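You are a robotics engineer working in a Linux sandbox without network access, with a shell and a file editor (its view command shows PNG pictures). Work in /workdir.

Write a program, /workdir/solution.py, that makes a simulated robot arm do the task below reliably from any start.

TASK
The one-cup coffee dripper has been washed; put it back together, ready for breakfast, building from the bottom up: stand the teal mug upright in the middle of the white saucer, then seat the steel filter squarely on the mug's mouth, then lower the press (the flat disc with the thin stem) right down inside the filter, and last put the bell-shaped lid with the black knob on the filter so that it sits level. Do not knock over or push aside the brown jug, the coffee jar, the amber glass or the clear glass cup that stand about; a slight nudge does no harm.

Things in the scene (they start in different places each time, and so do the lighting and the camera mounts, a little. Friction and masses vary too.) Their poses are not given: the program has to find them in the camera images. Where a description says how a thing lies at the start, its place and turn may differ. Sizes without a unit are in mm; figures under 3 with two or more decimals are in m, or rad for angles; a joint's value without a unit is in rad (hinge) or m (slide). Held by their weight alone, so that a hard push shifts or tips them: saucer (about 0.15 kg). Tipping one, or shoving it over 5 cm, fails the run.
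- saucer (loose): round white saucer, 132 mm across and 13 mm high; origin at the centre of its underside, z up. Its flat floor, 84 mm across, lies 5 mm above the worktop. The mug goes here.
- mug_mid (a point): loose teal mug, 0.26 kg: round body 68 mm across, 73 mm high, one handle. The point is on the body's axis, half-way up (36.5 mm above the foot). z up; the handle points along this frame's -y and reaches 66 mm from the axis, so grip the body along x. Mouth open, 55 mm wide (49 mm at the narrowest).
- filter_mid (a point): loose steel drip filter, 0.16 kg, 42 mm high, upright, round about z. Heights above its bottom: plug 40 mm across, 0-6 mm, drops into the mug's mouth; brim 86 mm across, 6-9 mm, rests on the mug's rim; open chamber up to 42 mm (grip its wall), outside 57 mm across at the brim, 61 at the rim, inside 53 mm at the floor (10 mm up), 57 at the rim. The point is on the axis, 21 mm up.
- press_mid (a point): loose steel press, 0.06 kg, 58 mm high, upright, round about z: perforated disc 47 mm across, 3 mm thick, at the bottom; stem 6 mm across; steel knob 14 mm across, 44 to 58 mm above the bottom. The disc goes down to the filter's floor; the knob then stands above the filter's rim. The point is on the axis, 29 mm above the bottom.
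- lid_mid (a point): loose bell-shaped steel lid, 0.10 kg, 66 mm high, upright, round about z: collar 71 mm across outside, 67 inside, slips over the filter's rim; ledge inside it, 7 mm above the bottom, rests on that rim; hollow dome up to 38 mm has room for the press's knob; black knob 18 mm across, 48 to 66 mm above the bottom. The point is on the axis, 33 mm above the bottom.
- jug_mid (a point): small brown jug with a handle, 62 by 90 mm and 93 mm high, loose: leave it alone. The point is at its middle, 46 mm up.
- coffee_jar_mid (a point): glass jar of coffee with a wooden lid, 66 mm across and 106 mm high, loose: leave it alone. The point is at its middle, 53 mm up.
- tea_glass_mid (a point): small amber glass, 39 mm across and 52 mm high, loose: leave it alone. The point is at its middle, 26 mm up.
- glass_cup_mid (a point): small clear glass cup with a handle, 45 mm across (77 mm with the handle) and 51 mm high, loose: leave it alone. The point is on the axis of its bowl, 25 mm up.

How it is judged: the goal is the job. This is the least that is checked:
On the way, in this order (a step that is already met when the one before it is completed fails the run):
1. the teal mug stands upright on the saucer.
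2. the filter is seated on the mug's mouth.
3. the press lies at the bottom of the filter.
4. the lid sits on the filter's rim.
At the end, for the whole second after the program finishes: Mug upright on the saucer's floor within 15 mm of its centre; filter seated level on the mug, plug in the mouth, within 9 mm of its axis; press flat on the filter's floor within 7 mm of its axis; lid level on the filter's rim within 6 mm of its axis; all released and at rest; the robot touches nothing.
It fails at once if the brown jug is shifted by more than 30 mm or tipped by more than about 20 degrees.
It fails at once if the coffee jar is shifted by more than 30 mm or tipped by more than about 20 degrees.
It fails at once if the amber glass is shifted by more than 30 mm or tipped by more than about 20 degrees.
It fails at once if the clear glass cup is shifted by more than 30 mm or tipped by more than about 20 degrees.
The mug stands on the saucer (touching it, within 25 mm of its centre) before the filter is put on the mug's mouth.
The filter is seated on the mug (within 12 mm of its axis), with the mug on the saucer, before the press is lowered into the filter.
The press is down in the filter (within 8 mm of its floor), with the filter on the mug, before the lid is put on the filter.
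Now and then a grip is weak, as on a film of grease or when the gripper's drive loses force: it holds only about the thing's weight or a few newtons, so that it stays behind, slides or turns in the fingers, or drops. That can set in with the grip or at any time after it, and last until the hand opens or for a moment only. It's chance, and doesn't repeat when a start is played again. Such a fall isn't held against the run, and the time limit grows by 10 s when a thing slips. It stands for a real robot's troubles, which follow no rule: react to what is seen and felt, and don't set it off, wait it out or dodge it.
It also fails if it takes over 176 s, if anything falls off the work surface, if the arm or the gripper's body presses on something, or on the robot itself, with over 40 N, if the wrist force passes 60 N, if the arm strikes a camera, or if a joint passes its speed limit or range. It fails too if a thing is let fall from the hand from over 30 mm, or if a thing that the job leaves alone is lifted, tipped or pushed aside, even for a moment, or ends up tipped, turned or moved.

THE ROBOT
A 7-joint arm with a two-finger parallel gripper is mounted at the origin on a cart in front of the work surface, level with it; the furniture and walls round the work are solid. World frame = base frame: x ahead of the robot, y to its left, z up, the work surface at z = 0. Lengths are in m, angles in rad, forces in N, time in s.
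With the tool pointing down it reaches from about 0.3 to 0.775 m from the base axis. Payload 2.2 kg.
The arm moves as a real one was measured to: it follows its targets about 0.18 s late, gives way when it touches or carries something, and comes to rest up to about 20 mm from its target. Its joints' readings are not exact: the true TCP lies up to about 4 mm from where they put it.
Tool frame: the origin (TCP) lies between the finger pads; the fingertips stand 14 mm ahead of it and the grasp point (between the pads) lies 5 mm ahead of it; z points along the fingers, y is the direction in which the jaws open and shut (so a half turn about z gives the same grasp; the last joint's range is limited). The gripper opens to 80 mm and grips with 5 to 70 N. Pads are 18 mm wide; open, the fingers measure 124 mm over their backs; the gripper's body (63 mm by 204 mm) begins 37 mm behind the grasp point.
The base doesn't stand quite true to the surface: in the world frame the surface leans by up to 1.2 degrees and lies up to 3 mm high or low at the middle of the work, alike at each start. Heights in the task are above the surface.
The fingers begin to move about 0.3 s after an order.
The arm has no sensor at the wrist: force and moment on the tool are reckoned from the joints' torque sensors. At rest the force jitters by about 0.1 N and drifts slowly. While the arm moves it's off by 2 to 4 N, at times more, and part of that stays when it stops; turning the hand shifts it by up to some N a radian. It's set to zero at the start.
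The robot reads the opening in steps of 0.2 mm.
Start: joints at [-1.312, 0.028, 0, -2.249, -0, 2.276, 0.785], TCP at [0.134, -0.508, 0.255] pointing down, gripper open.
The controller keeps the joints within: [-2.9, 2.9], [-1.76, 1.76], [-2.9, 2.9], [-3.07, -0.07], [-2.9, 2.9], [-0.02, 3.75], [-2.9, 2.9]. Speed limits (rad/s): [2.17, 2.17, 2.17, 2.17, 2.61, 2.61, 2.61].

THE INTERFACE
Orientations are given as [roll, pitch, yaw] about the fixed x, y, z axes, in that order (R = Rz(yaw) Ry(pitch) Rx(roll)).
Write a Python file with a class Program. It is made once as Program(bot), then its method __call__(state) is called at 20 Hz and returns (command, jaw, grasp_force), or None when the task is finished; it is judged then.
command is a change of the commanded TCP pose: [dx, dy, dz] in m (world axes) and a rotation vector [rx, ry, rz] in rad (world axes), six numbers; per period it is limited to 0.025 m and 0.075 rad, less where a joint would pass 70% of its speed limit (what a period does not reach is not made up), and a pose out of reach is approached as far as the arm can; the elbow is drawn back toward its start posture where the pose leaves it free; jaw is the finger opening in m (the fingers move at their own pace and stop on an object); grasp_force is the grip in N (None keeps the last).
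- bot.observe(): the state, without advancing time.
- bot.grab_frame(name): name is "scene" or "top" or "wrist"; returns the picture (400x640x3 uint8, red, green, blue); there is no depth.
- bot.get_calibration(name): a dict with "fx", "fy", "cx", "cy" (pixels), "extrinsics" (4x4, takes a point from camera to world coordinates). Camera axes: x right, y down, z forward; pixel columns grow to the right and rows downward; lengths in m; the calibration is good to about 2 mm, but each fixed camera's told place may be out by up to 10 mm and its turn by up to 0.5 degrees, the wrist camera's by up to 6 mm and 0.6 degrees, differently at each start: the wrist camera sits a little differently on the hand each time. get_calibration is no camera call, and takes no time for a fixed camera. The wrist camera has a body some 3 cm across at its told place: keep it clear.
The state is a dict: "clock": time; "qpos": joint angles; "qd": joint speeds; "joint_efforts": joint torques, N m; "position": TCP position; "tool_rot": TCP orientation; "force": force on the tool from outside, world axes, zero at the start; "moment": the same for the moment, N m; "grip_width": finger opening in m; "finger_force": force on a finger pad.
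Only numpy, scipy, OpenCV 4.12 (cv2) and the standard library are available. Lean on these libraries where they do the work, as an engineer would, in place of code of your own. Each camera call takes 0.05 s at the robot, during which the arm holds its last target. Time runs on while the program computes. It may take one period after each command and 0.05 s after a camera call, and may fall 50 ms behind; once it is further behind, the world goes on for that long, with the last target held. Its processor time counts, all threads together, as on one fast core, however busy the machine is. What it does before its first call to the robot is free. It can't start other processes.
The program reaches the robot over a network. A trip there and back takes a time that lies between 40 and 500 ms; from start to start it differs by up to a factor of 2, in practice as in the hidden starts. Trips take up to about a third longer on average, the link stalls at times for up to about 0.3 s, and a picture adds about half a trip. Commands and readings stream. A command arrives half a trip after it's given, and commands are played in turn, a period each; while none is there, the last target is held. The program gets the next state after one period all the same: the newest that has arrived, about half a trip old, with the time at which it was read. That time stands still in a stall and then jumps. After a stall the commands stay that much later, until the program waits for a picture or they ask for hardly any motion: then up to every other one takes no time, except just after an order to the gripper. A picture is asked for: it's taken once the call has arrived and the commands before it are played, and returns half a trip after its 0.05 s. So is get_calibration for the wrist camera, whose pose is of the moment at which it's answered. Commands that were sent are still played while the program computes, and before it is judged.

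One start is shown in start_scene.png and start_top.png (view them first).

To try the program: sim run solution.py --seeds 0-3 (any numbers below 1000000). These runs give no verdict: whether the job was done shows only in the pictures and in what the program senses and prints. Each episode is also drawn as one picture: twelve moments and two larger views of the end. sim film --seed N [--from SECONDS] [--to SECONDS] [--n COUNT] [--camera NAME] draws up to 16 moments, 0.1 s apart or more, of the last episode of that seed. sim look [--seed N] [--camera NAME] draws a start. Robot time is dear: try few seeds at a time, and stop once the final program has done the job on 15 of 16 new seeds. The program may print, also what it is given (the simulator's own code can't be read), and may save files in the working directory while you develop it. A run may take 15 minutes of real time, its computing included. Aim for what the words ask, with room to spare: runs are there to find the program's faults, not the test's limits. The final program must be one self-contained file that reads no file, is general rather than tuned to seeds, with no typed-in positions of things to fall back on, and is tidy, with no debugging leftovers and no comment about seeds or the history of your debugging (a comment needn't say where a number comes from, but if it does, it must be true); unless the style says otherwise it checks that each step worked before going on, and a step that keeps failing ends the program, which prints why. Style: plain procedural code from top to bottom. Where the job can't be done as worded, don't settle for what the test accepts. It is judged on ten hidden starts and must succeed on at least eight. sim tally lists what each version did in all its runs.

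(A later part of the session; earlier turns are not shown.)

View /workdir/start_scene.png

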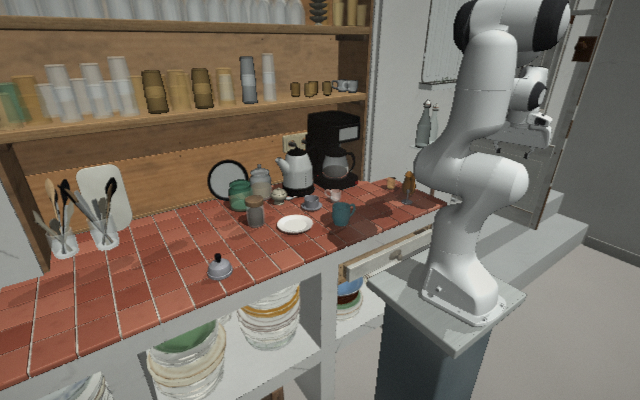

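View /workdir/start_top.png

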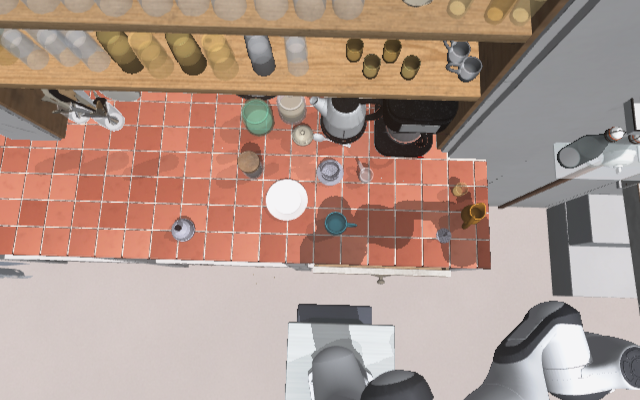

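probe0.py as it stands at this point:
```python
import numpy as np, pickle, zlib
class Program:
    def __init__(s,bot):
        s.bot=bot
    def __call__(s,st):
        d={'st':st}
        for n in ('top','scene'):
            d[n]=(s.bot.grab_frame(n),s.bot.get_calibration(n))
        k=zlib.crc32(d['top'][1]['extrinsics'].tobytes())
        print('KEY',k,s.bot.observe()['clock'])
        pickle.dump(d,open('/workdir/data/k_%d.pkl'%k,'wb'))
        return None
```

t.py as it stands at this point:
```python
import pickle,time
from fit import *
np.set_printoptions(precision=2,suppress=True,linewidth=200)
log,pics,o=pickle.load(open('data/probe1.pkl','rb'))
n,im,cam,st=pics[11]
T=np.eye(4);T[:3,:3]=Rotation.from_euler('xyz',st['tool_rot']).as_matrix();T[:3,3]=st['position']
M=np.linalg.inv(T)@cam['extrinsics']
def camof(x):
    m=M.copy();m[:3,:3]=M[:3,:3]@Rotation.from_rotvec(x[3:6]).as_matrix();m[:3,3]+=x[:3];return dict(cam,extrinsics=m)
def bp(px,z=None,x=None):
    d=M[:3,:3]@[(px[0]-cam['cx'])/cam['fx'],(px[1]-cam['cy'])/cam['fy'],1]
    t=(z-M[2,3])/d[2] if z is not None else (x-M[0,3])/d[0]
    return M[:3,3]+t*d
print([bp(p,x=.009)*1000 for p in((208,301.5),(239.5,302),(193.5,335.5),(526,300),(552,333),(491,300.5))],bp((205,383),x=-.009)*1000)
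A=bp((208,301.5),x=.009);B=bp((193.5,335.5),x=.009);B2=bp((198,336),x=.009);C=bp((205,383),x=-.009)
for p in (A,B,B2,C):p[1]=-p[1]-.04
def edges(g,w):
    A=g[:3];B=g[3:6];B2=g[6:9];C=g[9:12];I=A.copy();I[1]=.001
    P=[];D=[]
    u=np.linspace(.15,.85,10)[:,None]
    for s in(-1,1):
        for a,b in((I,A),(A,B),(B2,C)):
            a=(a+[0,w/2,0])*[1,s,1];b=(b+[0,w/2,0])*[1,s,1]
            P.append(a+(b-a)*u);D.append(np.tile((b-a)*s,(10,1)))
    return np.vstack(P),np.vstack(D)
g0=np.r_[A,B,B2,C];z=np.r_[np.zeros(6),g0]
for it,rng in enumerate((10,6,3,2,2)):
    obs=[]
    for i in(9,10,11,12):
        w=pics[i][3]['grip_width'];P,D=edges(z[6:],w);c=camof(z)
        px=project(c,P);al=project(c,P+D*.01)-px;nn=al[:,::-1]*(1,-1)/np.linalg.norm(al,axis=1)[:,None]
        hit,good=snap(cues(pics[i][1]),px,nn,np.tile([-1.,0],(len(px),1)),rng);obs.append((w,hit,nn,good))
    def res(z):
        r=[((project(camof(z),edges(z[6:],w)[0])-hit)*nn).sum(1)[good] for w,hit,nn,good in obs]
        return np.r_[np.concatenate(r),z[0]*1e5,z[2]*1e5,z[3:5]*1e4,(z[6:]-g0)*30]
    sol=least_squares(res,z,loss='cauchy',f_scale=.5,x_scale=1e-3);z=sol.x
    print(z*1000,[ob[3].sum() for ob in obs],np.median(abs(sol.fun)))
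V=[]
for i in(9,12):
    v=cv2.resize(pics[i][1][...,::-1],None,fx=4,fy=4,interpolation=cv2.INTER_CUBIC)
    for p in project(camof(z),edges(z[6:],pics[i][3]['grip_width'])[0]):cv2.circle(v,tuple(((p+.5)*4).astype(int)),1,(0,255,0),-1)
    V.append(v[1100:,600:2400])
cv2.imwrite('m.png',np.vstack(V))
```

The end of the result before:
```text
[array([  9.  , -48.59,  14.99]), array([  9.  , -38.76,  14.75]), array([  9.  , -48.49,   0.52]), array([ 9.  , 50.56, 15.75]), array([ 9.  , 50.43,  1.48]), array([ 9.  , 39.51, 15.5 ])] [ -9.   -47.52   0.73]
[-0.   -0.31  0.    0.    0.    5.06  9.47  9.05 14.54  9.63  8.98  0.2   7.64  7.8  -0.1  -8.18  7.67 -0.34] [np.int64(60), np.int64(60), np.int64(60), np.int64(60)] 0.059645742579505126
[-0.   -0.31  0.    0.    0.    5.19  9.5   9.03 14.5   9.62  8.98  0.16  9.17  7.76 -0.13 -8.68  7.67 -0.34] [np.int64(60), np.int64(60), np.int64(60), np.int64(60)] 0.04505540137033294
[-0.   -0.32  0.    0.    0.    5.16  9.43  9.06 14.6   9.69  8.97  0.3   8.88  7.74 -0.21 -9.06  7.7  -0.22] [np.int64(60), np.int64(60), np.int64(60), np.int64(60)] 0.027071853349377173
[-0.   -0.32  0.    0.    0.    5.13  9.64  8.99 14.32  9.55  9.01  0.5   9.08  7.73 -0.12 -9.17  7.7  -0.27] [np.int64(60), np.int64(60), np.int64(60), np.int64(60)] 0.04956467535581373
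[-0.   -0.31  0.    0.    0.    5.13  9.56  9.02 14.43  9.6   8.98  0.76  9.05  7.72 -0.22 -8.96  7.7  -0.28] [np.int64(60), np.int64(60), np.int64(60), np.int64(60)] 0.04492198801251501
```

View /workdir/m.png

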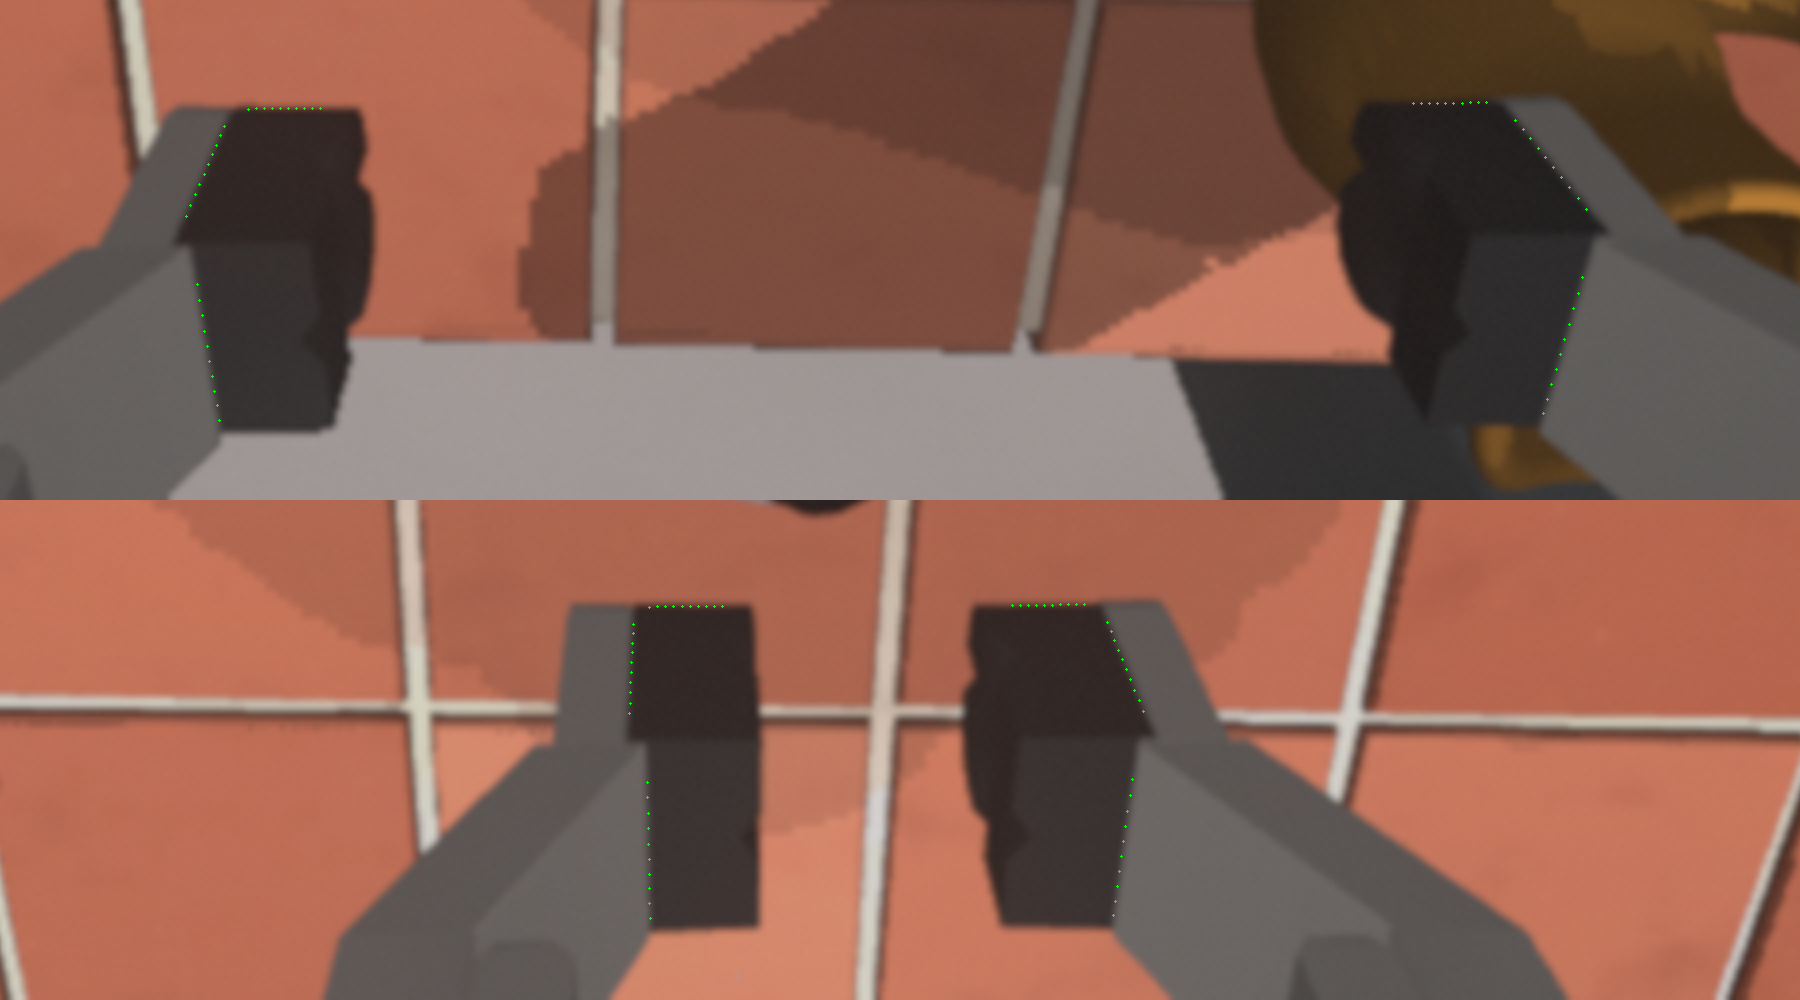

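```bash
cd /workdir; cat > solution.py <<'E'
"""Put the coffee dripper together: mug on saucer, then filter, press and lid.

The top camera finds everything roughly. The wrist camera, calibrated against the finger
pads, measures each part before the grasp, in the hand and after it has been put down.
Functions that move the arm are generators which yield one command per period.
Units are m, rad, N and s unless marked. A pose is (x, y, z, yaw) with the tool pointing down,
and a thing's "foot" is the centre of its underside.
"""
from collections import deque
from types import SimpleNamespace

import cv2
import numpy as np
from scipy.optimize import least_squares
from scipy.spatial.transform import Rotation

cv2.setNumThreads(1)

PERIOD = 0.05
LAG = 9  # periods until a command shows in the state
ATTEMPTS = 4
UP = np.array([0.0, 0.0, 1.0])

# How each part is handled. grasp: height of the TCP above the foot; width: of the part there;
# opening: of the jaws around it; seat: height of its foot above the foot of the thing it goes
# on; entry: height above that seat from which it is lowered slowly; play: how far off the
# axis it may end.
PARTS = {
    "mug": SimpleNamespace(on="saucer", grasp=0.056, width=0.066, opening=0.080, force=45,
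                           seat=0.005, entry=0.016, play=0.009),
    "filter": SimpleNamespace(on="mug", grasp=0.034, width=0.060, opening=0.080, force=35,
                              seat=0.067, entry=0.015, play=0.007),
    "press": SimpleNamespace(on="filter", grasp=0.057, width=0.014, opening=0.040, force=25,
                             seat=0.010, entry=0.041, play=0.006),
    "lid": SimpleNamespace(on="filter", grasp=0.063, width=0.018, opening=0.044, force=30,
                           seat=0.035, entry=0.016, play=0.005),
}

# Everything on the counter, in the order it is searched for: radius and height of its body,
# and the colour class of its outline with the height at which that is seen from above.
THINGS = {
    "mug": SimpleNamespace(radius=0.034, height=0.073, colour="teal", level=0.050),
    "saucer": SimpleNamespace(radius=0.066, height=0.013, colour="grey", level=0.013),
    "filter": SimpleNamespace(radius=0.043, height=0.042, colour="grey", level=0.009),
    "lid": SimpleNamespace(radius=0.0355, height=0.066, colour="grey", level=0.008),
    "press": SimpleNamespace(radius=0.0235, height=0.058, colour="grey", level=0.003),
    "jug": SimpleNamespace(radius=0.031, height=0.093, colour="yellow", level=0.050),
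    "jar": SimpleNamespace(radius=0.033, height=0.106, colour="wood", level=0.106),
    "glass": SimpleNamespace(radius=0.0195, height=0.052, colour="amber", level=0.025),
    "cup": SimpleNamespace(radius=0.0225, height=0.051, colour="pale", level=0.025),
}

# Points on the outer bend of each handle: distance from the body's axis, height.
HANDLES = {
    "mug": [(0.054, 0.058), (0.061, 0.047)],
    "jug": [(0.048, 0.075), (0.053, 0.060)],
    "cup": [(0.038, 0.040), (0.047, 0.036)],
}

# The circular edges of each thing: radius (mm), height (mm), whether the picture gets brighter
# (+1) or darker (-1) going inwards across it, and whether it can be the outline against the tiles.
CIRCLES = {
    "saucer": [(66, 13, 0, 1)],
    "mug": [(32.5, 73, 1, 1), (28.8, 73, -1, 0)],
    "filter": [(43, 6, -1, 1), (43, 9, 0, 1), (28.5, 9, -1, 0), (30.5, 42, 1, 1), (28.5, 42, -1, 0)],
    "press": [(23.5, 0, 0, 1), (23.5, 3, 0, 1), (7, 53, 0, 0)],
    "lid": [(35.5, 0, -1, 1), (35.5, 9, 0, 1), (29, 27, 0, 0), (9, 60, 0, 0)],
}

# Edges of a dark finger pad in the tool frame (mm), y counted outwards from the pad's face.
PAD_EDGES = [((9, 1, 14), (9, 9, 14)), ((9, 9, 14), (9, 9, 0.2)), ((8.5, 7.7, -0.7), (-9.5, 7.7, -0.7))]

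COUNTER_X, COUNTER_Y = (0.35, 0.68), (-0.45, 0.62)  # the open part of the worktop
CELL = 0.002  # grid of the plan view


class StepFailed(Exception):
    """A step did not work; the message says what was seen or felt."""


# ---------------------------------------------------------------- pictures

def project(camera, points):
    """Pixels at which the camera sees the points."""
    local = (points - camera["extrinsics"][:3, 3]) @ camera["extrinsics"][:3, :3]
    return local[..., :2] / local[..., 2:] * (camera["fx"], camera["fy"]) + (camera["cx"], camera["cy"])


def sample(image, pixels):
    return cv2.remap(image, pixels.astype(np.float32), None, cv2.INTER_LINEAR, borderMode=cv2.BORDER_REPLICATE)


def ramp(values, zero, one):
    return np.clip((values - zero) / (one - zero), 0, 1).astype(np.float32)


def heading(angle):
    """Level unit vector(s) at the given angle(s)."""
    return np.stack([np.cos(angle), np.sin(angle), np.zeros_like(angle)], -1)


def ring_mean(plan, inner, outer):
    """Mean of a plan view over a ring around each cell."""
    n = int(outer / CELL) + 1
    distance = np.hypot(*np.mgrid[-n:n + 1, -n:n + 1]) * CELL
    kernel = ((distance >= inner) & (distance <= outer)).astype(np.float32)
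    return cv2.filter2D(plan, -1, kernel / kernel.sum())


def colour_classes(image, camera, counter):
    """Maps (0..1) of each colour class, from colour ratios relative to the tiles': shadows cancel."""
    logs = np.log(image.astype(np.float32) + 3)
    red, yellow = logs[..., 0] - logs[..., 1], logs[..., 1] - logs[..., 2]
    tiles = project(camera, counter)
    red -= np.median(sample(red, tiles))
    yellow -= np.median(sample(yellow, tiles))
    return {
        "teal": ramp(red, -0.40, -0.65),
        "grey": ramp(red, -0.18, -0.40),
        "yellow": ramp(yellow, 0.15, 0.40),
        "wood": ramp(red, -0.08, -0.17) * ramp(yellow, -0.12, -0.05),
        "amber": ramp(yellow - red, 0.08, 0.22) * ramp(yellow, -0.04, 0.02),
        "pale": ramp(red, -0.10, -0.30) * ramp(yellow, -0.03, -0.10),
    }


def find_handle(name, foot, colour, camera):
    """Direction of a thing's handle: where its colour shows most beside the body."""
    angles = np.radians(np.arange(0, 360, 4.0))
    points = np.array([foot + reach * heading(angles) + height * UP for reach, height in HANDLES[name]])
    votes = sample(colour, project(camera, points)).mean(0)
    return angles[(np.roll(votes, 1) + votes + np.roll(votes, -1)).argmax()]


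def survey(robot, names):
    """Find the named things in the top picture, each as the best disc of its size and colour."""
    image, camera = robot.bot.grab_frame("top"), robot.bot.get_calibration("top")
    xs, ys = np.meshgrid(np.arange(COUNTER_X[0] - 0.07, COUNTER_X[1] + 0.07, CELL),
                         np.arange(COUNTER_Y[0] - 0.07, COUNTER_Y[1] + 0.07, CELL), indexing="ij")
    grid = np.dstack([xs, ys, np.zeros_like(xs)])
    classes = colour_classes(image, camera, grid[::4, ::4])
    free = (xs > COUNTER_X[0]) & (xs < COUNTER_X[1]) & (ys > COUNTER_Y[0]) & (ys < COUNTER_Y[1])
    for name in names:
        thing = THINGS[name]
        plan = sample(classes[thing.colour], project(camera, grid + thing.level * UP))
        r = thing.radius - 0.002
        filled = np.minimum(ring_mean(plan, 0, r), ring_mean(plan, r - 0.005, r))
        score = np.where(free, filled - ring_mean(plan, r + 0.005, r + 0.011), 0)
        best = np.unravel_index(score.argmax(), score.shape)
        if score[best] < 0.15:
            raise StepFailed(f"the {name} is not to be seen from above")
        robot.feet[name] = grid[best].copy()
        free &= np.hypot(xs - xs[best], ys - ys[best]) > thing.radius + 0.018
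        if name in HANDLES:
            robot.handles[name] = find_handle(name, grid[best], classes[thing.colour], camera)


def tool_matrix(state):
    matrix = np.eye(4)
    matrix[:3, :3] = Rotation.from_euler("xyz", state["tool_rot"]).as_matrix()
    matrix[:3, 3] = state["position"]
    return matrix


def wrist_view(robot):
    """A wrist picture as two cues, log brightness and log green/red, with the poses it was taken at."""
    rgb = cv2.GaussianBlur(robot.bot.grab_frame("wrist").astype(np.float32), (0, 0), 0.6) + 6
    robot.state = robot.bot.observe()
    tool = tool_matrix(robot.state)
    cues = np.dstack([np.log(cv2.cvtColor(rgb, cv2.COLOR_RGB2GRAY)), np.log(rgb[..., 1] / rgb[..., 0])])
    camera = dict(robot.camera, extrinsics=tool @ robot.camera["extrinsics"])
    return SimpleNamespace(cues=cues, camera=camera, tool=tool)


def edge_normals(camera, points, tangents):
    along = project(camera, points + 1e-4 * tangents) - project(camera, points)
    return along[:, ::-1] * (-1, 1) / np.linalg.norm(along, axis=1, keepdims=True)


def edge_strength(cues, pixels, normals, signs, half_width):
    """Size of the step in the cues across each edge point, as far as it has the expected sign."""
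    step = sample(cues, pixels - half_width * normals) - sample(cues, pixels + half_width * normals)
    return np.maximum(step * signs, 0) @ np.array([1.0, 1.5])


def snap_to_edges(cues, pixels, normals, signs, reach):
    """The strongest edge along each normal, within reach pixels, and which points found one."""
    shifts = np.arange(-reach, reach + 0.01, 0.25)
    strength = edge_strength(cues, pixels + shifts[:, None, None] * normals, normals, signs, 0.75)
    best = strength.argmax(0)
    found = (strength.max(0) > 0.06) & (best > 0) & (best < len(shifts) - 1)
    return pixels + shifts[best, None] * normals, found


def fit_edges(cues, pixels_of, edges_at, starts, prior):
    """Fit a model to the edges in a picture: take the best of the starts, then refine it.

    edges_at(x) gives the model's points, normals and signs for parameters x, pixels_of(x, points)
    projects them, and prior(x) gives further residuals. Returns the parameters and the share of
    the points that lie on an edge.
    """
    points, normals, signs = edges_at(starts.mean(0))
    if len(points) < 16:
        return starts.mean(0), 0.0
    pixels = pixels_of(starts[:, None], points[::2])
    strength = edge_strength(cues, pixels, normals[::2], signs[::2], 1.5)
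    x = starts[np.minimum(strength, 0.3).mean(1).argmax()]
    for reach in (4, 3, 2):
        points, normals, signs = edges_at(x)
        if len(points) < 16:
            return x, 0.0
        hits, found = snap_to_edges(cues, pixels_of(x, points), normals, signs, reach)

        def misses(x):
            return ((pixels_of(x, points) - hits) * normals).sum(1)[found]

        x = least_squares(lambda x: np.r_[misses(x), prior(x)], x, loss="cauchy", f_scale=0.7,
                          x_scale=1e-3, max_nfev=12).x
    return x, np.sum(np.abs(misses(x)) < 1.2) / len(points)


def box_of_offsets(*reaches, steps):
    axes = [np.arange(-round(reach / step), round(reach / step) + 1) * step for reach, step in zip(reaches, steps)]
    return np.stack(np.meshgrid(*axes), -1).reshape(-1, len(axes))


def calibrate_wrist(robot):
    """Shift and roll the wrist camera's told mount until the finger pads appear where they are."""
    view = wrist_view(robot)
    told = robot.camera
    points, tangents = [], []
    for side in (-1, 1):
        for ends in PAD_EDGES:
            a, b = (np.array(ends) / 1000 + (0, robot.state["grip_width"] / 2, 0)) * (1, side, 1)
            points += list(np.linspace(a, b, 14)[2:-2])
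            tangents += [(a - b) * side / np.linalg.norm(a - b)] * 10
    points = np.array(points)
    edges = points, edge_normals(told, points, np.array(tangents)), np.tile((-1.0, 0.0), (len(points), 1))
    centre, axis = told["extrinsics"][:3, 3], told["extrinsics"][:3, 2]

    def pixels_of(x, points):
        rays = points - centre - x[..., :3]
        return project(told, centre + rays - x[..., 3:] * np.cross(axis, rays))

    starts = box_of_offsets(0.007, 0.007, 0.007, 0, steps=(0.0008, 0.0008, 0.0012, 1))
    x, share = fit_edges(view.cues, pixels_of, lambda x: edges, starts, lambda x: 20 * x)
    if share < 0.7:
        raise StepFailed("the finger pads were not recognised in the wrist picture")
    mount = told["extrinsics"].copy()
    mount[:3, 3] += x[:3]
    mount[:3, :3] = Rotation.from_rotvec(x[3] * axis).as_matrix() @ mount[:3, :3]
    robot.camera = dict(told, extrinsics=mount)


def visible_edges(name, foot, camera):
    """Points (relative to the foot) on an upright thing's circles that the camera sees, normals and signs."""
    radial = heading(np.linspace(0, 2 * np.pi, 60, endpoint=False))
    eye = (camera["extrinsics"][:3, 3] - foot) * 1000
    rows = []
    for radius, height, step, outline in CIRCLES[name]:
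        points = radius * radial + height * UP
        seen, against_tiles = np.ones((2, len(points)), bool)
        for other_radius, other_height, _, _ in CIRCLES[name]:
            if other_height != height:
                crossing = points + (eye - points) * (other_height - height) / (eye[2] - height)
                overlaps = np.hypot(crossing[:, 0], crossing[:, 1]) < other_radius
                against_tiles &= ~overlaps
                seen &= ~(overlaps & (other_height > height))
        signs = np.c_[np.full(len(points), step), against_tiles * outline]
        rows.append(np.c_[points / 1000, np.cross(UP, radial), signs][seen & signs.any(1)])
    rows = np.vstack(rows)
    pixels = project(camera, foot + rows[:, :3])
    rows = rows[(pixels > 3).all(1) & (pixels < (636, 396)).all(1)]
    return rows[:, :3], edge_normals(camera, foot + rows[:, :3], rows[:, 3:6]), rows[:, 6:]


def locate(name, view, guess, reach):
    """Foot of an upright thing within reach of the guess, and the share of its edges that was found."""
    starts = guess + box_of_offsets(reach, reach, 0.006, steps=(0.0012, 0.0012, 0.006))
    return fit_edges(view.cues, lambda foot, points: project(view.camera, foot + points),
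                     lambda foot: visible_edges(name, foot, view.camera), starts, lambda foot: 20 * (foot - guess))


def measure(robot, name, view, reach):
    """Update where a thing stands from a wrist view."""
    foot, share = locate(name, view, robot.feet[name], reach)
    if share < 0.45:
        raise StepFailed(f"the {name} is not standing upright where it was expected")
    robot.feet[name] = foot
    if name == "mug":
        robot.handles[name] = find_handle(name, foot, ramp(view.cues[..., 1], -0.1, 0.2), view.camera)


# ---------------------------------------------------------------- keeping clear

def obstacles(robot, skip):
    """Rows (x, y, radius, top) of upright cylinders round the things, without the body of one of them."""
    rows = []
    for name, foot in robot.feet.items():
        thing = THINGS[name]
        top = foot[2] + thing.height
        if name != skip:
            rows.append((*foot[:2], thing.radius, top))
        if name in HANDLES and name != robot.held:
            for reach in np.linspace(thing.radius + 0.004, HANDLES[name][-1][0], 3):
                rows.append((*(foot + reach * heading(robot.handles[name]))[:2], 0.008, top))
    return np.array(rows)


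def hand_boxes(opening):
    """Fingers, body and camera as (x from, x to, y from, y to, underside above the TCP) in the tool frame."""
    backs = opening / 2 + 0.022
    return [(-0.011, 0.011, -backs, backs, -0.014), (-0.032, 0.032, -0.102, 0.102, 0.032),
            (0.030, 0.104, -0.035, 0.008, 0.058)]


def furniture_front(y):
    """x at which the furniture begins: wall and coffee maker on the right, kettle and shelves on the left."""
    return np.interp(y, (-0.06, -0.02), (0.675, 0.710))


def clearance(pose, opening, cylinders):
    """Least gap between the hand at a pose and the cylinders or the furniture."""
    cos, sin = np.cos(pose[3]), np.sin(pose[3])
    axes = np.array([[cos, sin], [sin, -cos]])
    local = (cylinders[:, :2] - pose[:2]) @ axes
    gaps = []
    for x0, x1, y0, y1, underside in hand_boxes(opening):
        beside = np.linalg.norm(local - np.clip(local, (x0, y0), (x1, y1)), axis=1) - cylinders[:, 2]
        gaps.append(np.maximum(beside, pose[2] + underside - cylinders[:, 3]).min())
        corners = pose[:2] + np.array([(x0, y0), (x0, y1), (x1, y0), (x1, y1)]) @ axes
        gaps.append((furniture_front(corners[:, 1]) - corners[:, 0]).min())
    return min(gaps)


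def choose_yaw(position, opening, cylinders, preferred):
    """The yaw within the last joint's range that leaves the hand room, as near the preferred one as may be."""
    yaws = np.arctan2(position[1], position[0]) + np.arange(-1.8, 3.4, 0.05)
    gaps = np.array([clearance(np.r_[position, yaw], opening, cylinders) for yaw in yaws])
    best = (np.minimum(gaps, 0.020) - 0.002 * np.abs(yaws - preferred)).argmax()
    print("yaw %.2f gap %.1f" % (yaws[best], gaps[best] * 1000))
    return yaws[best]


# ---------------------------------------------------------------- moving

def pose_error(robot):
    """Target minus measured pose as shift and rotation vector; the shift is that of the held part's foot."""
    tool = tool_matrix(robot.state)
    wanted = Rotation.from_euler("xyz", (np.pi, 0, robot.target[3])).as_matrix()
    shift = robot.target[:3] - tool[:3, 3] + (wanted - tool[:3, :3]) @ robot.hang
    return np.r_[shift, Rotation.from_matrix(wanted @ tool[:3, :3].T).as_rotvec()]


def speed(robot):
    """Measured speed of the TCP over the last few periods; infinite while the link is stalled."""
    old, new = robot.states[0], robot.states[-1]
    if new["clock"] <= robot.states[-2]["clock"]:
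        return np.inf
    return np.linalg.norm(new["position"] - old["position"]) / (new["clock"] - old["clock"])


def step(robot, target, trim=(1, 1, 1)):
    """One period. Along the axes marked in trim, where the target is at rest, the arm's error is trimmed away."""
    change = target - robot.target
    robot.target = np.array(target)
    robot.targets.append(robot.target)
    command = np.r_[change[:3], 0, 0, change[3]]
    resting = np.ptp(robot.targets, axis=0) < (0.004, 0.004, 0.004, 0.02)
    if resting[[0, 1, 3]].all() and speed(robot) < 0.05:
        limit = np.repeat((0.004, 0.015), 3)
        gain = np.r_[1.8 * resting[:3] * trim, np.full(3, 1.2 * any(trim))]
        command += PERIOD * gain * np.clip(pose_error(robot), -limit, limit)
    yield command, robot.jaw, robot.force
    robot.states.append(robot.state)
    if robot.held and abs(robot.state["grip_width"] - robot.held_width) > 0.004:
        raise StepFailed(f"the {robot.held} slipped out of the grip")


def move(robot, waypoints, pace=0.25):
    """Run through the waypoints at the given speed, with the corners rounded."""
    poses = np.vstack([robot.target, *waypoints])
    legs = np.diff(poses, axis=0)
    times = np.r_[0, np.cumsum(np.maximum(np.linalg.norm(legs[:, :3], axis=1) / pace, np.abs(legs[:, 3]) / 1.2) + 1e-6)]
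    window = np.hanning(11)[1:-1]
    ticks = np.arange(-len(window) + 2, times[-1] / PERIOD + len(window)) * PERIOD
    path = [np.convolve(np.interp(ticks, times, axis), window / window.sum(), "valid") for axis in poses.T]
    for pose in np.transpose(path):
        yield from step(robot, pose)


def settle(robot, tolerance, patience=2.5):
    """Hold the target until the arm is at rest on it, sideways within the tolerance."""
    for _ in range(int(patience / PERIOD)):
        error = pose_error(robot)
        if np.hypot(*error[:2]) < tolerance and abs(error[2]) < 2 * tolerance and speed(robot) < 0.006:
            return
        yield from step(robot, robot.target)


def travel(robot, goal):
    """Go up, across above whatever is near the way, and down to the goal pose."""
    start = robot.target
    cylinders = obstacles(robot, robot.held)
    over = [start.copy(), goal.copy()]
    turning_x = 0.54  # up to here the hand can turn without reaching the furniture
    if max(start[0], goal[0]) > turning_x and np.linalg.norm((goal - start)[[0, 1, 3]] * (1, 1, 0.2)) > 0.06:
        over[1:1] = [np.r_[min(pose[0], turning_x), pose[1:]] for pose in over]
    way = np.vstack([np.linspace(a[:2], b[:2], 30) for a, b in zip(over, over[1:])])
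    beside = np.linalg.norm(cylinders[:, None, :2] - way, axis=2).min(1) - cylinders[:, 2]
    lowest = max(robot.hang[2], 0.014)
    height = max(cylinders[beside < 0.09, 3].max(initial=0) + lowest,
                 cylinders[beside < 0.14, 3].max(initial=0) - 0.032) + 0.028
    for pose in over:
        pose[2] = max(height, min(start[2], goal[2]))
    yield from move(robot, [*over, goal])


def set_jaws(robot, opening):
    """Order the opening and hold still until the fingers have stopped."""
    robot.jaw = opening
    widths = [robot.state["grip_width"]]
    while len(widths) < 50:
        yield from step(robot, robot.target, trim=(0, 0, 0))
        if speed(robot) < np.inf:
            widths.append(robot.state["grip_width"])
        started = abs(widths[-1] - widths[0]) > 0.002 or len(widths) > 20
        if started and np.ptp(widths[-4:]) < 0.0005:
            return


def lower(robot, height, pace, limit):
    """Go straight down to the height; stop and return True as soon as something pushes back with limit N."""
    unloaded = robot.state["force"][2]
    waited = 0
    while waited < LAG:
        target = robot.target.copy()
        target[2] = max(height, target[2] - pace * PERIOD * (speed(robot) < np.inf))
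        waited += target[2] == height
        yield from step(robot, target, trim=(1, 1, 0))
        if robot.state["force"][2] - unloaded > limit:
            return True
    return False


def rise(robot, distance, pace=0.15):
    yield from move(robot, [robot.target + (0, 0, distance, 0)], pace)


# ---------------------------------------------------------------- the job

def look_over(robot, name, yaw):
    """Take the empty hand above a thing, clear of all others, and return the wrist view."""
    foot = robot.feet[name]
    yield from travel(robot, np.r_[foot[:2], max(0.145, foot[2] + THINGS[name].height + 0.045), yaw])
    yield from settle(robot, 0.010)
    return wrist_view(robot)


def grasp_yaw(robot, name):
    part = PARTS[name]
    return choose_yaw(robot.feet[name] + part.grasp * UP, part.opening, obstacles(robot, name), robot.target[3])


def pick(robot, name):
    """Measure the part from above and from close by, grip it, lift it a little and see how it hangs."""
    part = PARTS[name]
    robot.jaw, robot.force = part.opening, part.force
    view = yield from look_over(robot, name, grasp_yaw(robot, name))
    measure(robot, name, view, 0.020)
    above = np.r_[robot.feet[name] + (THINGS[name].height + 0.028) * UP, grasp_yaw(robot, name)]
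    if abs(above[3] - robot.target[3]) > 0.1:
        yield from move(robot, [np.r_[above[:2], robot.target[2], above[3]]])
    yield from move(robot, [above], 0.12)
    yield from settle(robot, 0.002)
    measure(robot, name, wrist_view(robot), 0.005)
    foot = robot.feet[name]
    yield from move(robot, [np.r_[foot[:2], robot.target[2:]]])
    yield from settle(robot, 0.0015)
    if (yield from lower(robot, foot[2] + part.grasp, 0.04, 10)):
        raise StepFailed(f"the hand met something on the way down to the {name}")
    yield from settle(robot, 0.001, patience=1.5)

    yield from set_jaws(robot, 0.0)
    width = robot.state["grip_width"]
    if abs(width - part.width) > 0.005:
        raise StepFailed(f"the fingers closed to {width * 1000:.0f} mm, not on the {name}")
    robot.held, robot.held_width = name, width
    robot.hang = np.array([0, 0, robot.state["position"][2] - foot[2]])
    yield from rise(robot, 0.022, 0.08)
    yield from settle(robot, 0.010)
    check_hold(robot)


def check_hold(robot):
    """See that the part is still upright in the hand, and note where its foot is in the tool frame."""
    view = wrist_view(robot)
    foot, share = locate(robot.held, view, (view.tool @ np.r_[robot.hang, 1])[:3], 0.005)
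    hang = (np.linalg.inv(view.tool) @ np.r_[foot, 1])[:3]
    print("hang", robot.hang * 1000, hang * 1000, share)
    if share < 0.35 or np.linalg.norm(hang - robot.hang) > 0.008:
        raise StepFailed(f"the {robot.held} has shifted in the grip")
    robot.hang = hang


def pose_for(robot, foot, yaw):
    """The pose that puts the held part's foot at the given point."""
    return np.r_[foot - Rotation.from_euler("xyz", (np.pi, 0, yaw)).apply(robot.hang), yaw]


def place(robot, name):
    """Carry the held part over its seat, line it up, lower it until it rests there and let go."""
    part = PARTS[name]
    seat = robot.feet[part.on] + part.seat * UP
    yaw = choose_yaw(seat + part.grasp * UP, part.opening, obstacles(robot, name),
                     robot.target[3] if name in ("mug", "filter") else robot.stack_yaw)
    robot.stack_yaw = yaw
    top = max(foot[2] + THINGS[other].height for other, foot in robot.feet.items()
              if other != name and np.hypot(*(foot - seat)[:2]) < 0.03)
    yield from travel(robot, pose_for(robot, np.r_[seat[:2], top + 0.015], yaw))
    yield from settle(robot, 0.004)
    check_hold(robot)
    yield from move(robot, [pose_for(robot, seat + part.entry * UP, yaw)], 0.05)
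    yield from settle(robot, 0.0008, patience=4)
    seated = pose_for(robot, seat, yaw)[2]
    if part.entry > 0.02:
        yield from lower(robot, seated + 0.012, 0.03, 6)
    touched = yield from lower(robot, seated - 0.010, 0.015, 4.5)
    high = robot.state["position"][2] - seated
    print("touched", touched, "high", high * 1000, pose_error(robot) * 1000)
    robot.feet[name] = seat
    robot.held, robot.hang = None, np.zeros(3)
    yield from rise(robot, max(0, pose_error(robot)[2] * -0.5))
    yield from set_jaws(robot, part.opening)


def check_seated(robot, name):
    """Back off and see that the part sits where it belongs."""
    part = PARTS[name]
    seat = robot.feet[name]
    yield from move(robot, [np.r_[robot.target[:2], seat[2] + THINGS[name].height + 0.045, robot.target[3]]], 0.12)
    yield from settle(robot, 0.010)
    view = wrist_view(robot)
    if name == "press":
        measure(robot, "filter", view, 0.006)
    else:
        measure(robot, name, view, 0.010)
    print("seated", name, (robot.feet[name] - seat) * 1000)


def assemble(robot):
    told = robot.bot.get_calibration("wrist")
    robot.camera = dict(told, extrinsics=np.linalg.inv(tool_matrix(robot.state)) @ told["extrinsics"])
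    survey(robot, THINGS)

    rough = robot.feet["saucer"]
    yaw = choose_yaw(rough + 0.145 * UP + (0.02, 0, 0), 0.08, obstacles(robot, None), grasp_yaw(robot, "mug"))
    yield from travel(robot, np.r_[rough[:2], 0.16, yaw])
    yield from settle(robot, 0.010)
    calibrate_wrist(robot)
    measure(robot, "saucer", wrist_view(robot), 0.030)
    for name in THINGS:
        if name != "saucer":
            robot.feet[name] += robot.feet["saucer"] - rough

    for name in PARTS:
        yield from pick(robot, name)
        yield from place(robot, name)
        yield from check_seated(robot, name)


def run(robot):
    try:
        yield from assemble(robot)
        print("The dripper is assembled.")
    except StepFailed as failure:
        print(f"Giving up: {failure}.")


class Program:
    def __init__(self, bot):
        state = bot.observe()
        target = np.r_[state["position"], state["tool_rot"][2]]
        self.robot = SimpleNamespace(
            bot=bot, state=state, states=deque([state] * 2, 4), target=target, targets=deque([target], LAG),
            jaw=0.08, force=30, camera=None, feet={}, handles={}, stack_yaw=0.0,
            held=None, held_width=0.0, hang=np.zeros(3))
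        self.commands = run(self.robot)

    def __call__(self, state):
        self.robot.state = state
        return next(self.commands, None)
E
cat > dbg_tail.py <<'E'

# ======== development logging wrapper
import pickle, zlib, builtins
np.set_printoptions(precision=1, suppress=True, linewidth=200)
_L = dict(log=[], pics=[], fits=[]); _R = [None]
def print(*a): builtins.print('%.1f' % _R[0].state['clock'], *a)
_locate = locate
def locate(name, view, guess, reach, *a, **k):
    r = _locate(name, view, guess, reach, *a, **k)
    _L['fits'].append((name, len(_L['pics']) - 1, view.camera, view.tool, np.array(guess), reach, r, _R[0].held))
    print('   fit', name, r[0] * 1000, 'd', (r[0][:3] - guess) * 1000, '%.2f' % r[1])
    return r
_cal = calibrate_wrist
def calibrate_wrist(robot, *a):
    t = robot.camera['extrinsics']; _L['told'] = robot.camera; r = _cal(robot, *a)
    print('   cal', (robot.camera['extrinsics'] - t)[:3, 3] * 1000); return r
class _Bot:
    def __init__(s, b): s.b = b
    def __getattr__(s, n): return getattr(s.b, n)
    def grab_frame(s, n):
        im = s.b.grab_frame(n); _L['pics'].append((n, im, s.b.observe())); return im
_P = Program
class Program(_P):
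    def __init__(s, bot):
        _P.__init__(s, _Bot(bot)); _R[0] = s.robot
        _L['top'] = bot.get_calibration('top')
        s.k = zlib.crc32(_L['top']['extrinsics'].tobytes()); builtins.print('KEY', s.k)
    def __call__(s, st):
        try: r = _P.__call__(s, st)
        except Exception:
            import traceback; builtins.print(traceback.format_exc()); r = None
        _L['log'].append((st, s.robot.target.copy(), r, s.robot.held))
        if r is None or st['clock'] > 174 and not hasattr(s, 'done'):
            s.done = 1; pickle.dump(_L, open('/workdir/data/k_%d.pkl' % s.k, 'wb'))
        return r
E
cat > go.sh <<'E'
cd /workdir; cat solution.py dbg_tail.py > dbg.py; sim run dbg.py --seeds $1 > o.txt; cat o.txt
python3 - <<'F'
import re,os
for s,k in re.findall(r'^seed (\d+):.*?KEY (\d+)',open('o.txt').read(),re.S|re.M):
    if os.path.exists(f'data/k_{k}.pkl'): os.rename(f'data/k_{k}.pkl',f'data/run_{s}.pkl')
F
E
cat > t.py <<'E'
import pickle,glob,time,io,contextlib
from solution import *
import solution as S
class B:
    def __init__(s,d): s.d=d
    def grab_frame(s,n): return s.d[n][0]
    def get_calibration(s,n): return s.d[n][1]
O=[]
for f in sorted(glob.glob('data/start*')):
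    d=pickle.load(open(f,'rb'));r=SimpleNamespace(bot=B(d),feet={},handles={},held=None,target=np.zeros(4))
    t=time.process_time();survey(r,THINGS);t=time.process_time()-t
    b=io.StringIO()
    with contextlib.redirect_stdout(b):
        for n in PARTS: grasp_yaw(r,n)
        choose_yaw(r.feet['saucer']+.061*UP,.08,obstacles(r,'mug'),0)
    print(f[-6:-4],'%.2f'%t,b.getvalue().replace('\n',' | '))
    im,c=d['top'];v=cv2.resize(im[...,::-1],None,fx=1.7,fy=1.7)
    for x,y,R,z in obstacles(r,None):
        q=project(c,np.r_[x,y,z*.7]+R*heading(np.linspace(0,6.3,30)))*1.7+.35;cv2.polylines(v,[q.round().astype(int)],0,(0,255,0))
    O.append(v[230:470,220:870])
cv2.imwrite('m.png',np.vstack([np.hstack(O[i:i+3]) for i in range(0,24,3)]))
log,pics,o=pickle.load(open('data/probe1.pkl','rb'))
n,im,cam,st=pics[7]
b=B({'wrist':(im,cam)});b.observe=lambda:st
r=SimpleNamespace(bot=b,state=st,camera=dict(cam,extrinsics=np.linalg.inv(tool_matrix(st))@cam['extrinsics']))
e=r.camera['extrinsics'];t=time.process_time();calibrate_wrist(r);print(r.camera['extrinsics']-e,time.process_time()-t)
t=time.process_time();print(locate(n,wrist_view(r),np.r_[o[n][0],0],.03),time.process_time()-t)
E
python3 t.py
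```

View /workdir/m.png

```text
00 1.69 yaw 3.50 gap 11.9 | yaw 0.01 gap 87.5 | yaw -0.01 gap 35.1 | yaw 0.33 gap 19.9 | yaw -0.02 gap 34.0 | 
01 1.63 yaw -0.02 gap 15.0 | yaw -0.56 gap 21.4 | yaw -0.00 gap 29.3 | yaw -0.02 gap 46.5 | yaw 0.01 gap 22.9 | 
02 1.22 yaw -0.68 gap 15.0 | yaw 0.66 gap 20.6 | yaw -0.01 gap 30.0 | yaw -0.02 gap 46.3 | yaw 0.61 gap 20.6 | 
03 1.33 yaw 0.05 gap 15.0 | yaw 0.00 gap 69.5 | yaw 0.18 gap 24.3 | yaw 0.02 gap 22.0 | yaw 0.00 gap 27.0 | 
04 1.58 yaw 0.01 gap 15.0 | yaw 0.23 gap 22.4 | yaw 0.25 gap 18.7 | yaw 0.20 gap 23.8 | yaw -0.90 gap 24.1 | 
05 1.48 yaw -0.18 gap 15.0 | yaw 0.03 gap 19.0 | yaw 0.01 gap 40.2 | yaw 0.43 gap 20.0 | yaw 0.01 gap 24.8 | 
06 1.27 yaw 0.68 gap 9.6 | yaw 0.00 gap 53.0 | yaw 0.02 gap 23.0 | yaw 0.02 gap 37.0 | yaw -0.02 gap 34.0 | 
07 1.31 yaw 0.39 gap 15.0 | yaw 0.27 gap 21.7 | yaw 1.01 gap 19.9 | yaw 0.63 gap 18.1 | yaw 0.02 gap 34.0 | 
08 1.22 yaw 0.75 gap 15.0 | yaw 0.02 gap 56.9 | yaw 0.55 gap 20.2 | yaw 0.72 gap 21.6 | yaw 0.43 gap 21.1 | 
09 1.18 yaw -0.74 gap 15.0 | yaw 3.45 gap 13.5 | yaw -0.30 gap 9.0 | yaw 0.02 gap 61.5 | yaw 0.29 gap 20.1 | 
10 1.21 yaw 0.00 gap 15.0 | yaw -0.03 gap 19.9 | yaw -0.61 gap 20.6 | yaw 0.01 gap 28.4 | yaw 0.01 gap 26.0 | 
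11 1.18 yaw -0.96 gap 15.0 | yaw 1.61 gap 21.5 | yaw -0.49 gap 20.1 | yaw 0.02 gap 67.7 | yaw 0.01 gap 34.0 | 
12 1.23 yaw 0.89 gap 15.0 | yaw -0.01 gap 41.0 | yaw 0.65 gap 1.3 | yaw 3.02 gap 18.4 | yaw -0.01 gap 24.8 | 
13 1.39 yaw 0.19 gap 15.0 | yaw 0.02 gap 19.0 | yaw -0.04 gap 20.2 | yaw 0.00 gap 22.0 | yaw -0.00 gap 34.0 | 
14 1.24 yaw -1.31 gap 15.0 | yaw 3.09 gap 15.0 | yaw 1.55 gap 20.4 | yaw -0.00 gap 43.0 | yaw -0.01 gap 34.0 | 
15 1.24 yaw 1.18 gap 15.0 | yaw 0.29 gap 22.4 | yaw 0.10 gap 21.2 | yaw 0.00 gap 22.0 | yaw 0.01 gap 34.0 | 
16 1.44 yaw 0.01 gap 15.0 | yaw -0.01 gap 40.8 | yaw 0.00 gap 23.0 | yaw -0.52 gap 22.1 | yaw 0.63 gap 16.5 | 
17 1.62 yaw 0.81 gap 15.0 | yaw 3.00 gap 19.7 | yaw -0.02 gap 39.0 | yaw -0.01 gap 53.5 | yaw 0.01 gap 34.0 | 
18 1.45 yaw -0.87 gap 15.0 | yaw -0.02 gap 53.0 | yaw 0.54 gap 21.7 | yaw -0.01 gap 77.9 | yaw 0.01 gap 34.0 | 
19 1.61 yaw 2.86 gap 15.0 | yaw -0.58 gap 18.9 | yaw -0.01 gap 64.0 | yaw -0.01 gap 47.4 | yaw -0.01 gap 27.0 | 
20 1.79 yaw 0.28 gap 15.0 | yaw 0.01 gap 64.6 | yaw 0.20 gap 16.0 | yaw 2.87 gap 24.1 | yaw 0.75 gap 21.4 | 
21 1.81 yaw 0.47 gap 15.0 | yaw 0.02 gap 40.0 | yaw -1.04 gap 21.6 | yaw 0.55 gap 19.3 | yaw 0.01 gap 27.0 | 
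22 1.80 yaw 0.07 gap 15.0 | yaw -0.01 gap 52.6 | yaw 0.01 gap 34.9 | yaw -0.01 gap 44.0 | yaw -0.00 gap 34.0 | 
23 1.77 yaw -0.60 gap 15.0 | yaw -0.11 gap 22.8 | yaw -0.01 gap 38.5 | yaw 0.36 gap 20.2 | yaw 2.48 gap 25.2 | 
[[-5.57568761e-03  1.47725531e-05  0.00000000e+00 -4.98953405e-04]
 [-1.66751289e-05 -6.02277686e-03  5.42101086e-19 -2.80169270e-04]
 [-2.27718068e-03  7.93236993e-06  0.00000000e+00 -4.15496980e-04]
 [ 0.00000000e+00  0.00000000e+00  0.00000000e+00  0.00000000e+00]] 0.1002993029999999
(array([ 0.49948813,  0.17492416, -0.00447226]), np.float64(0.9833333333333333)) 0.08553121899999638
```

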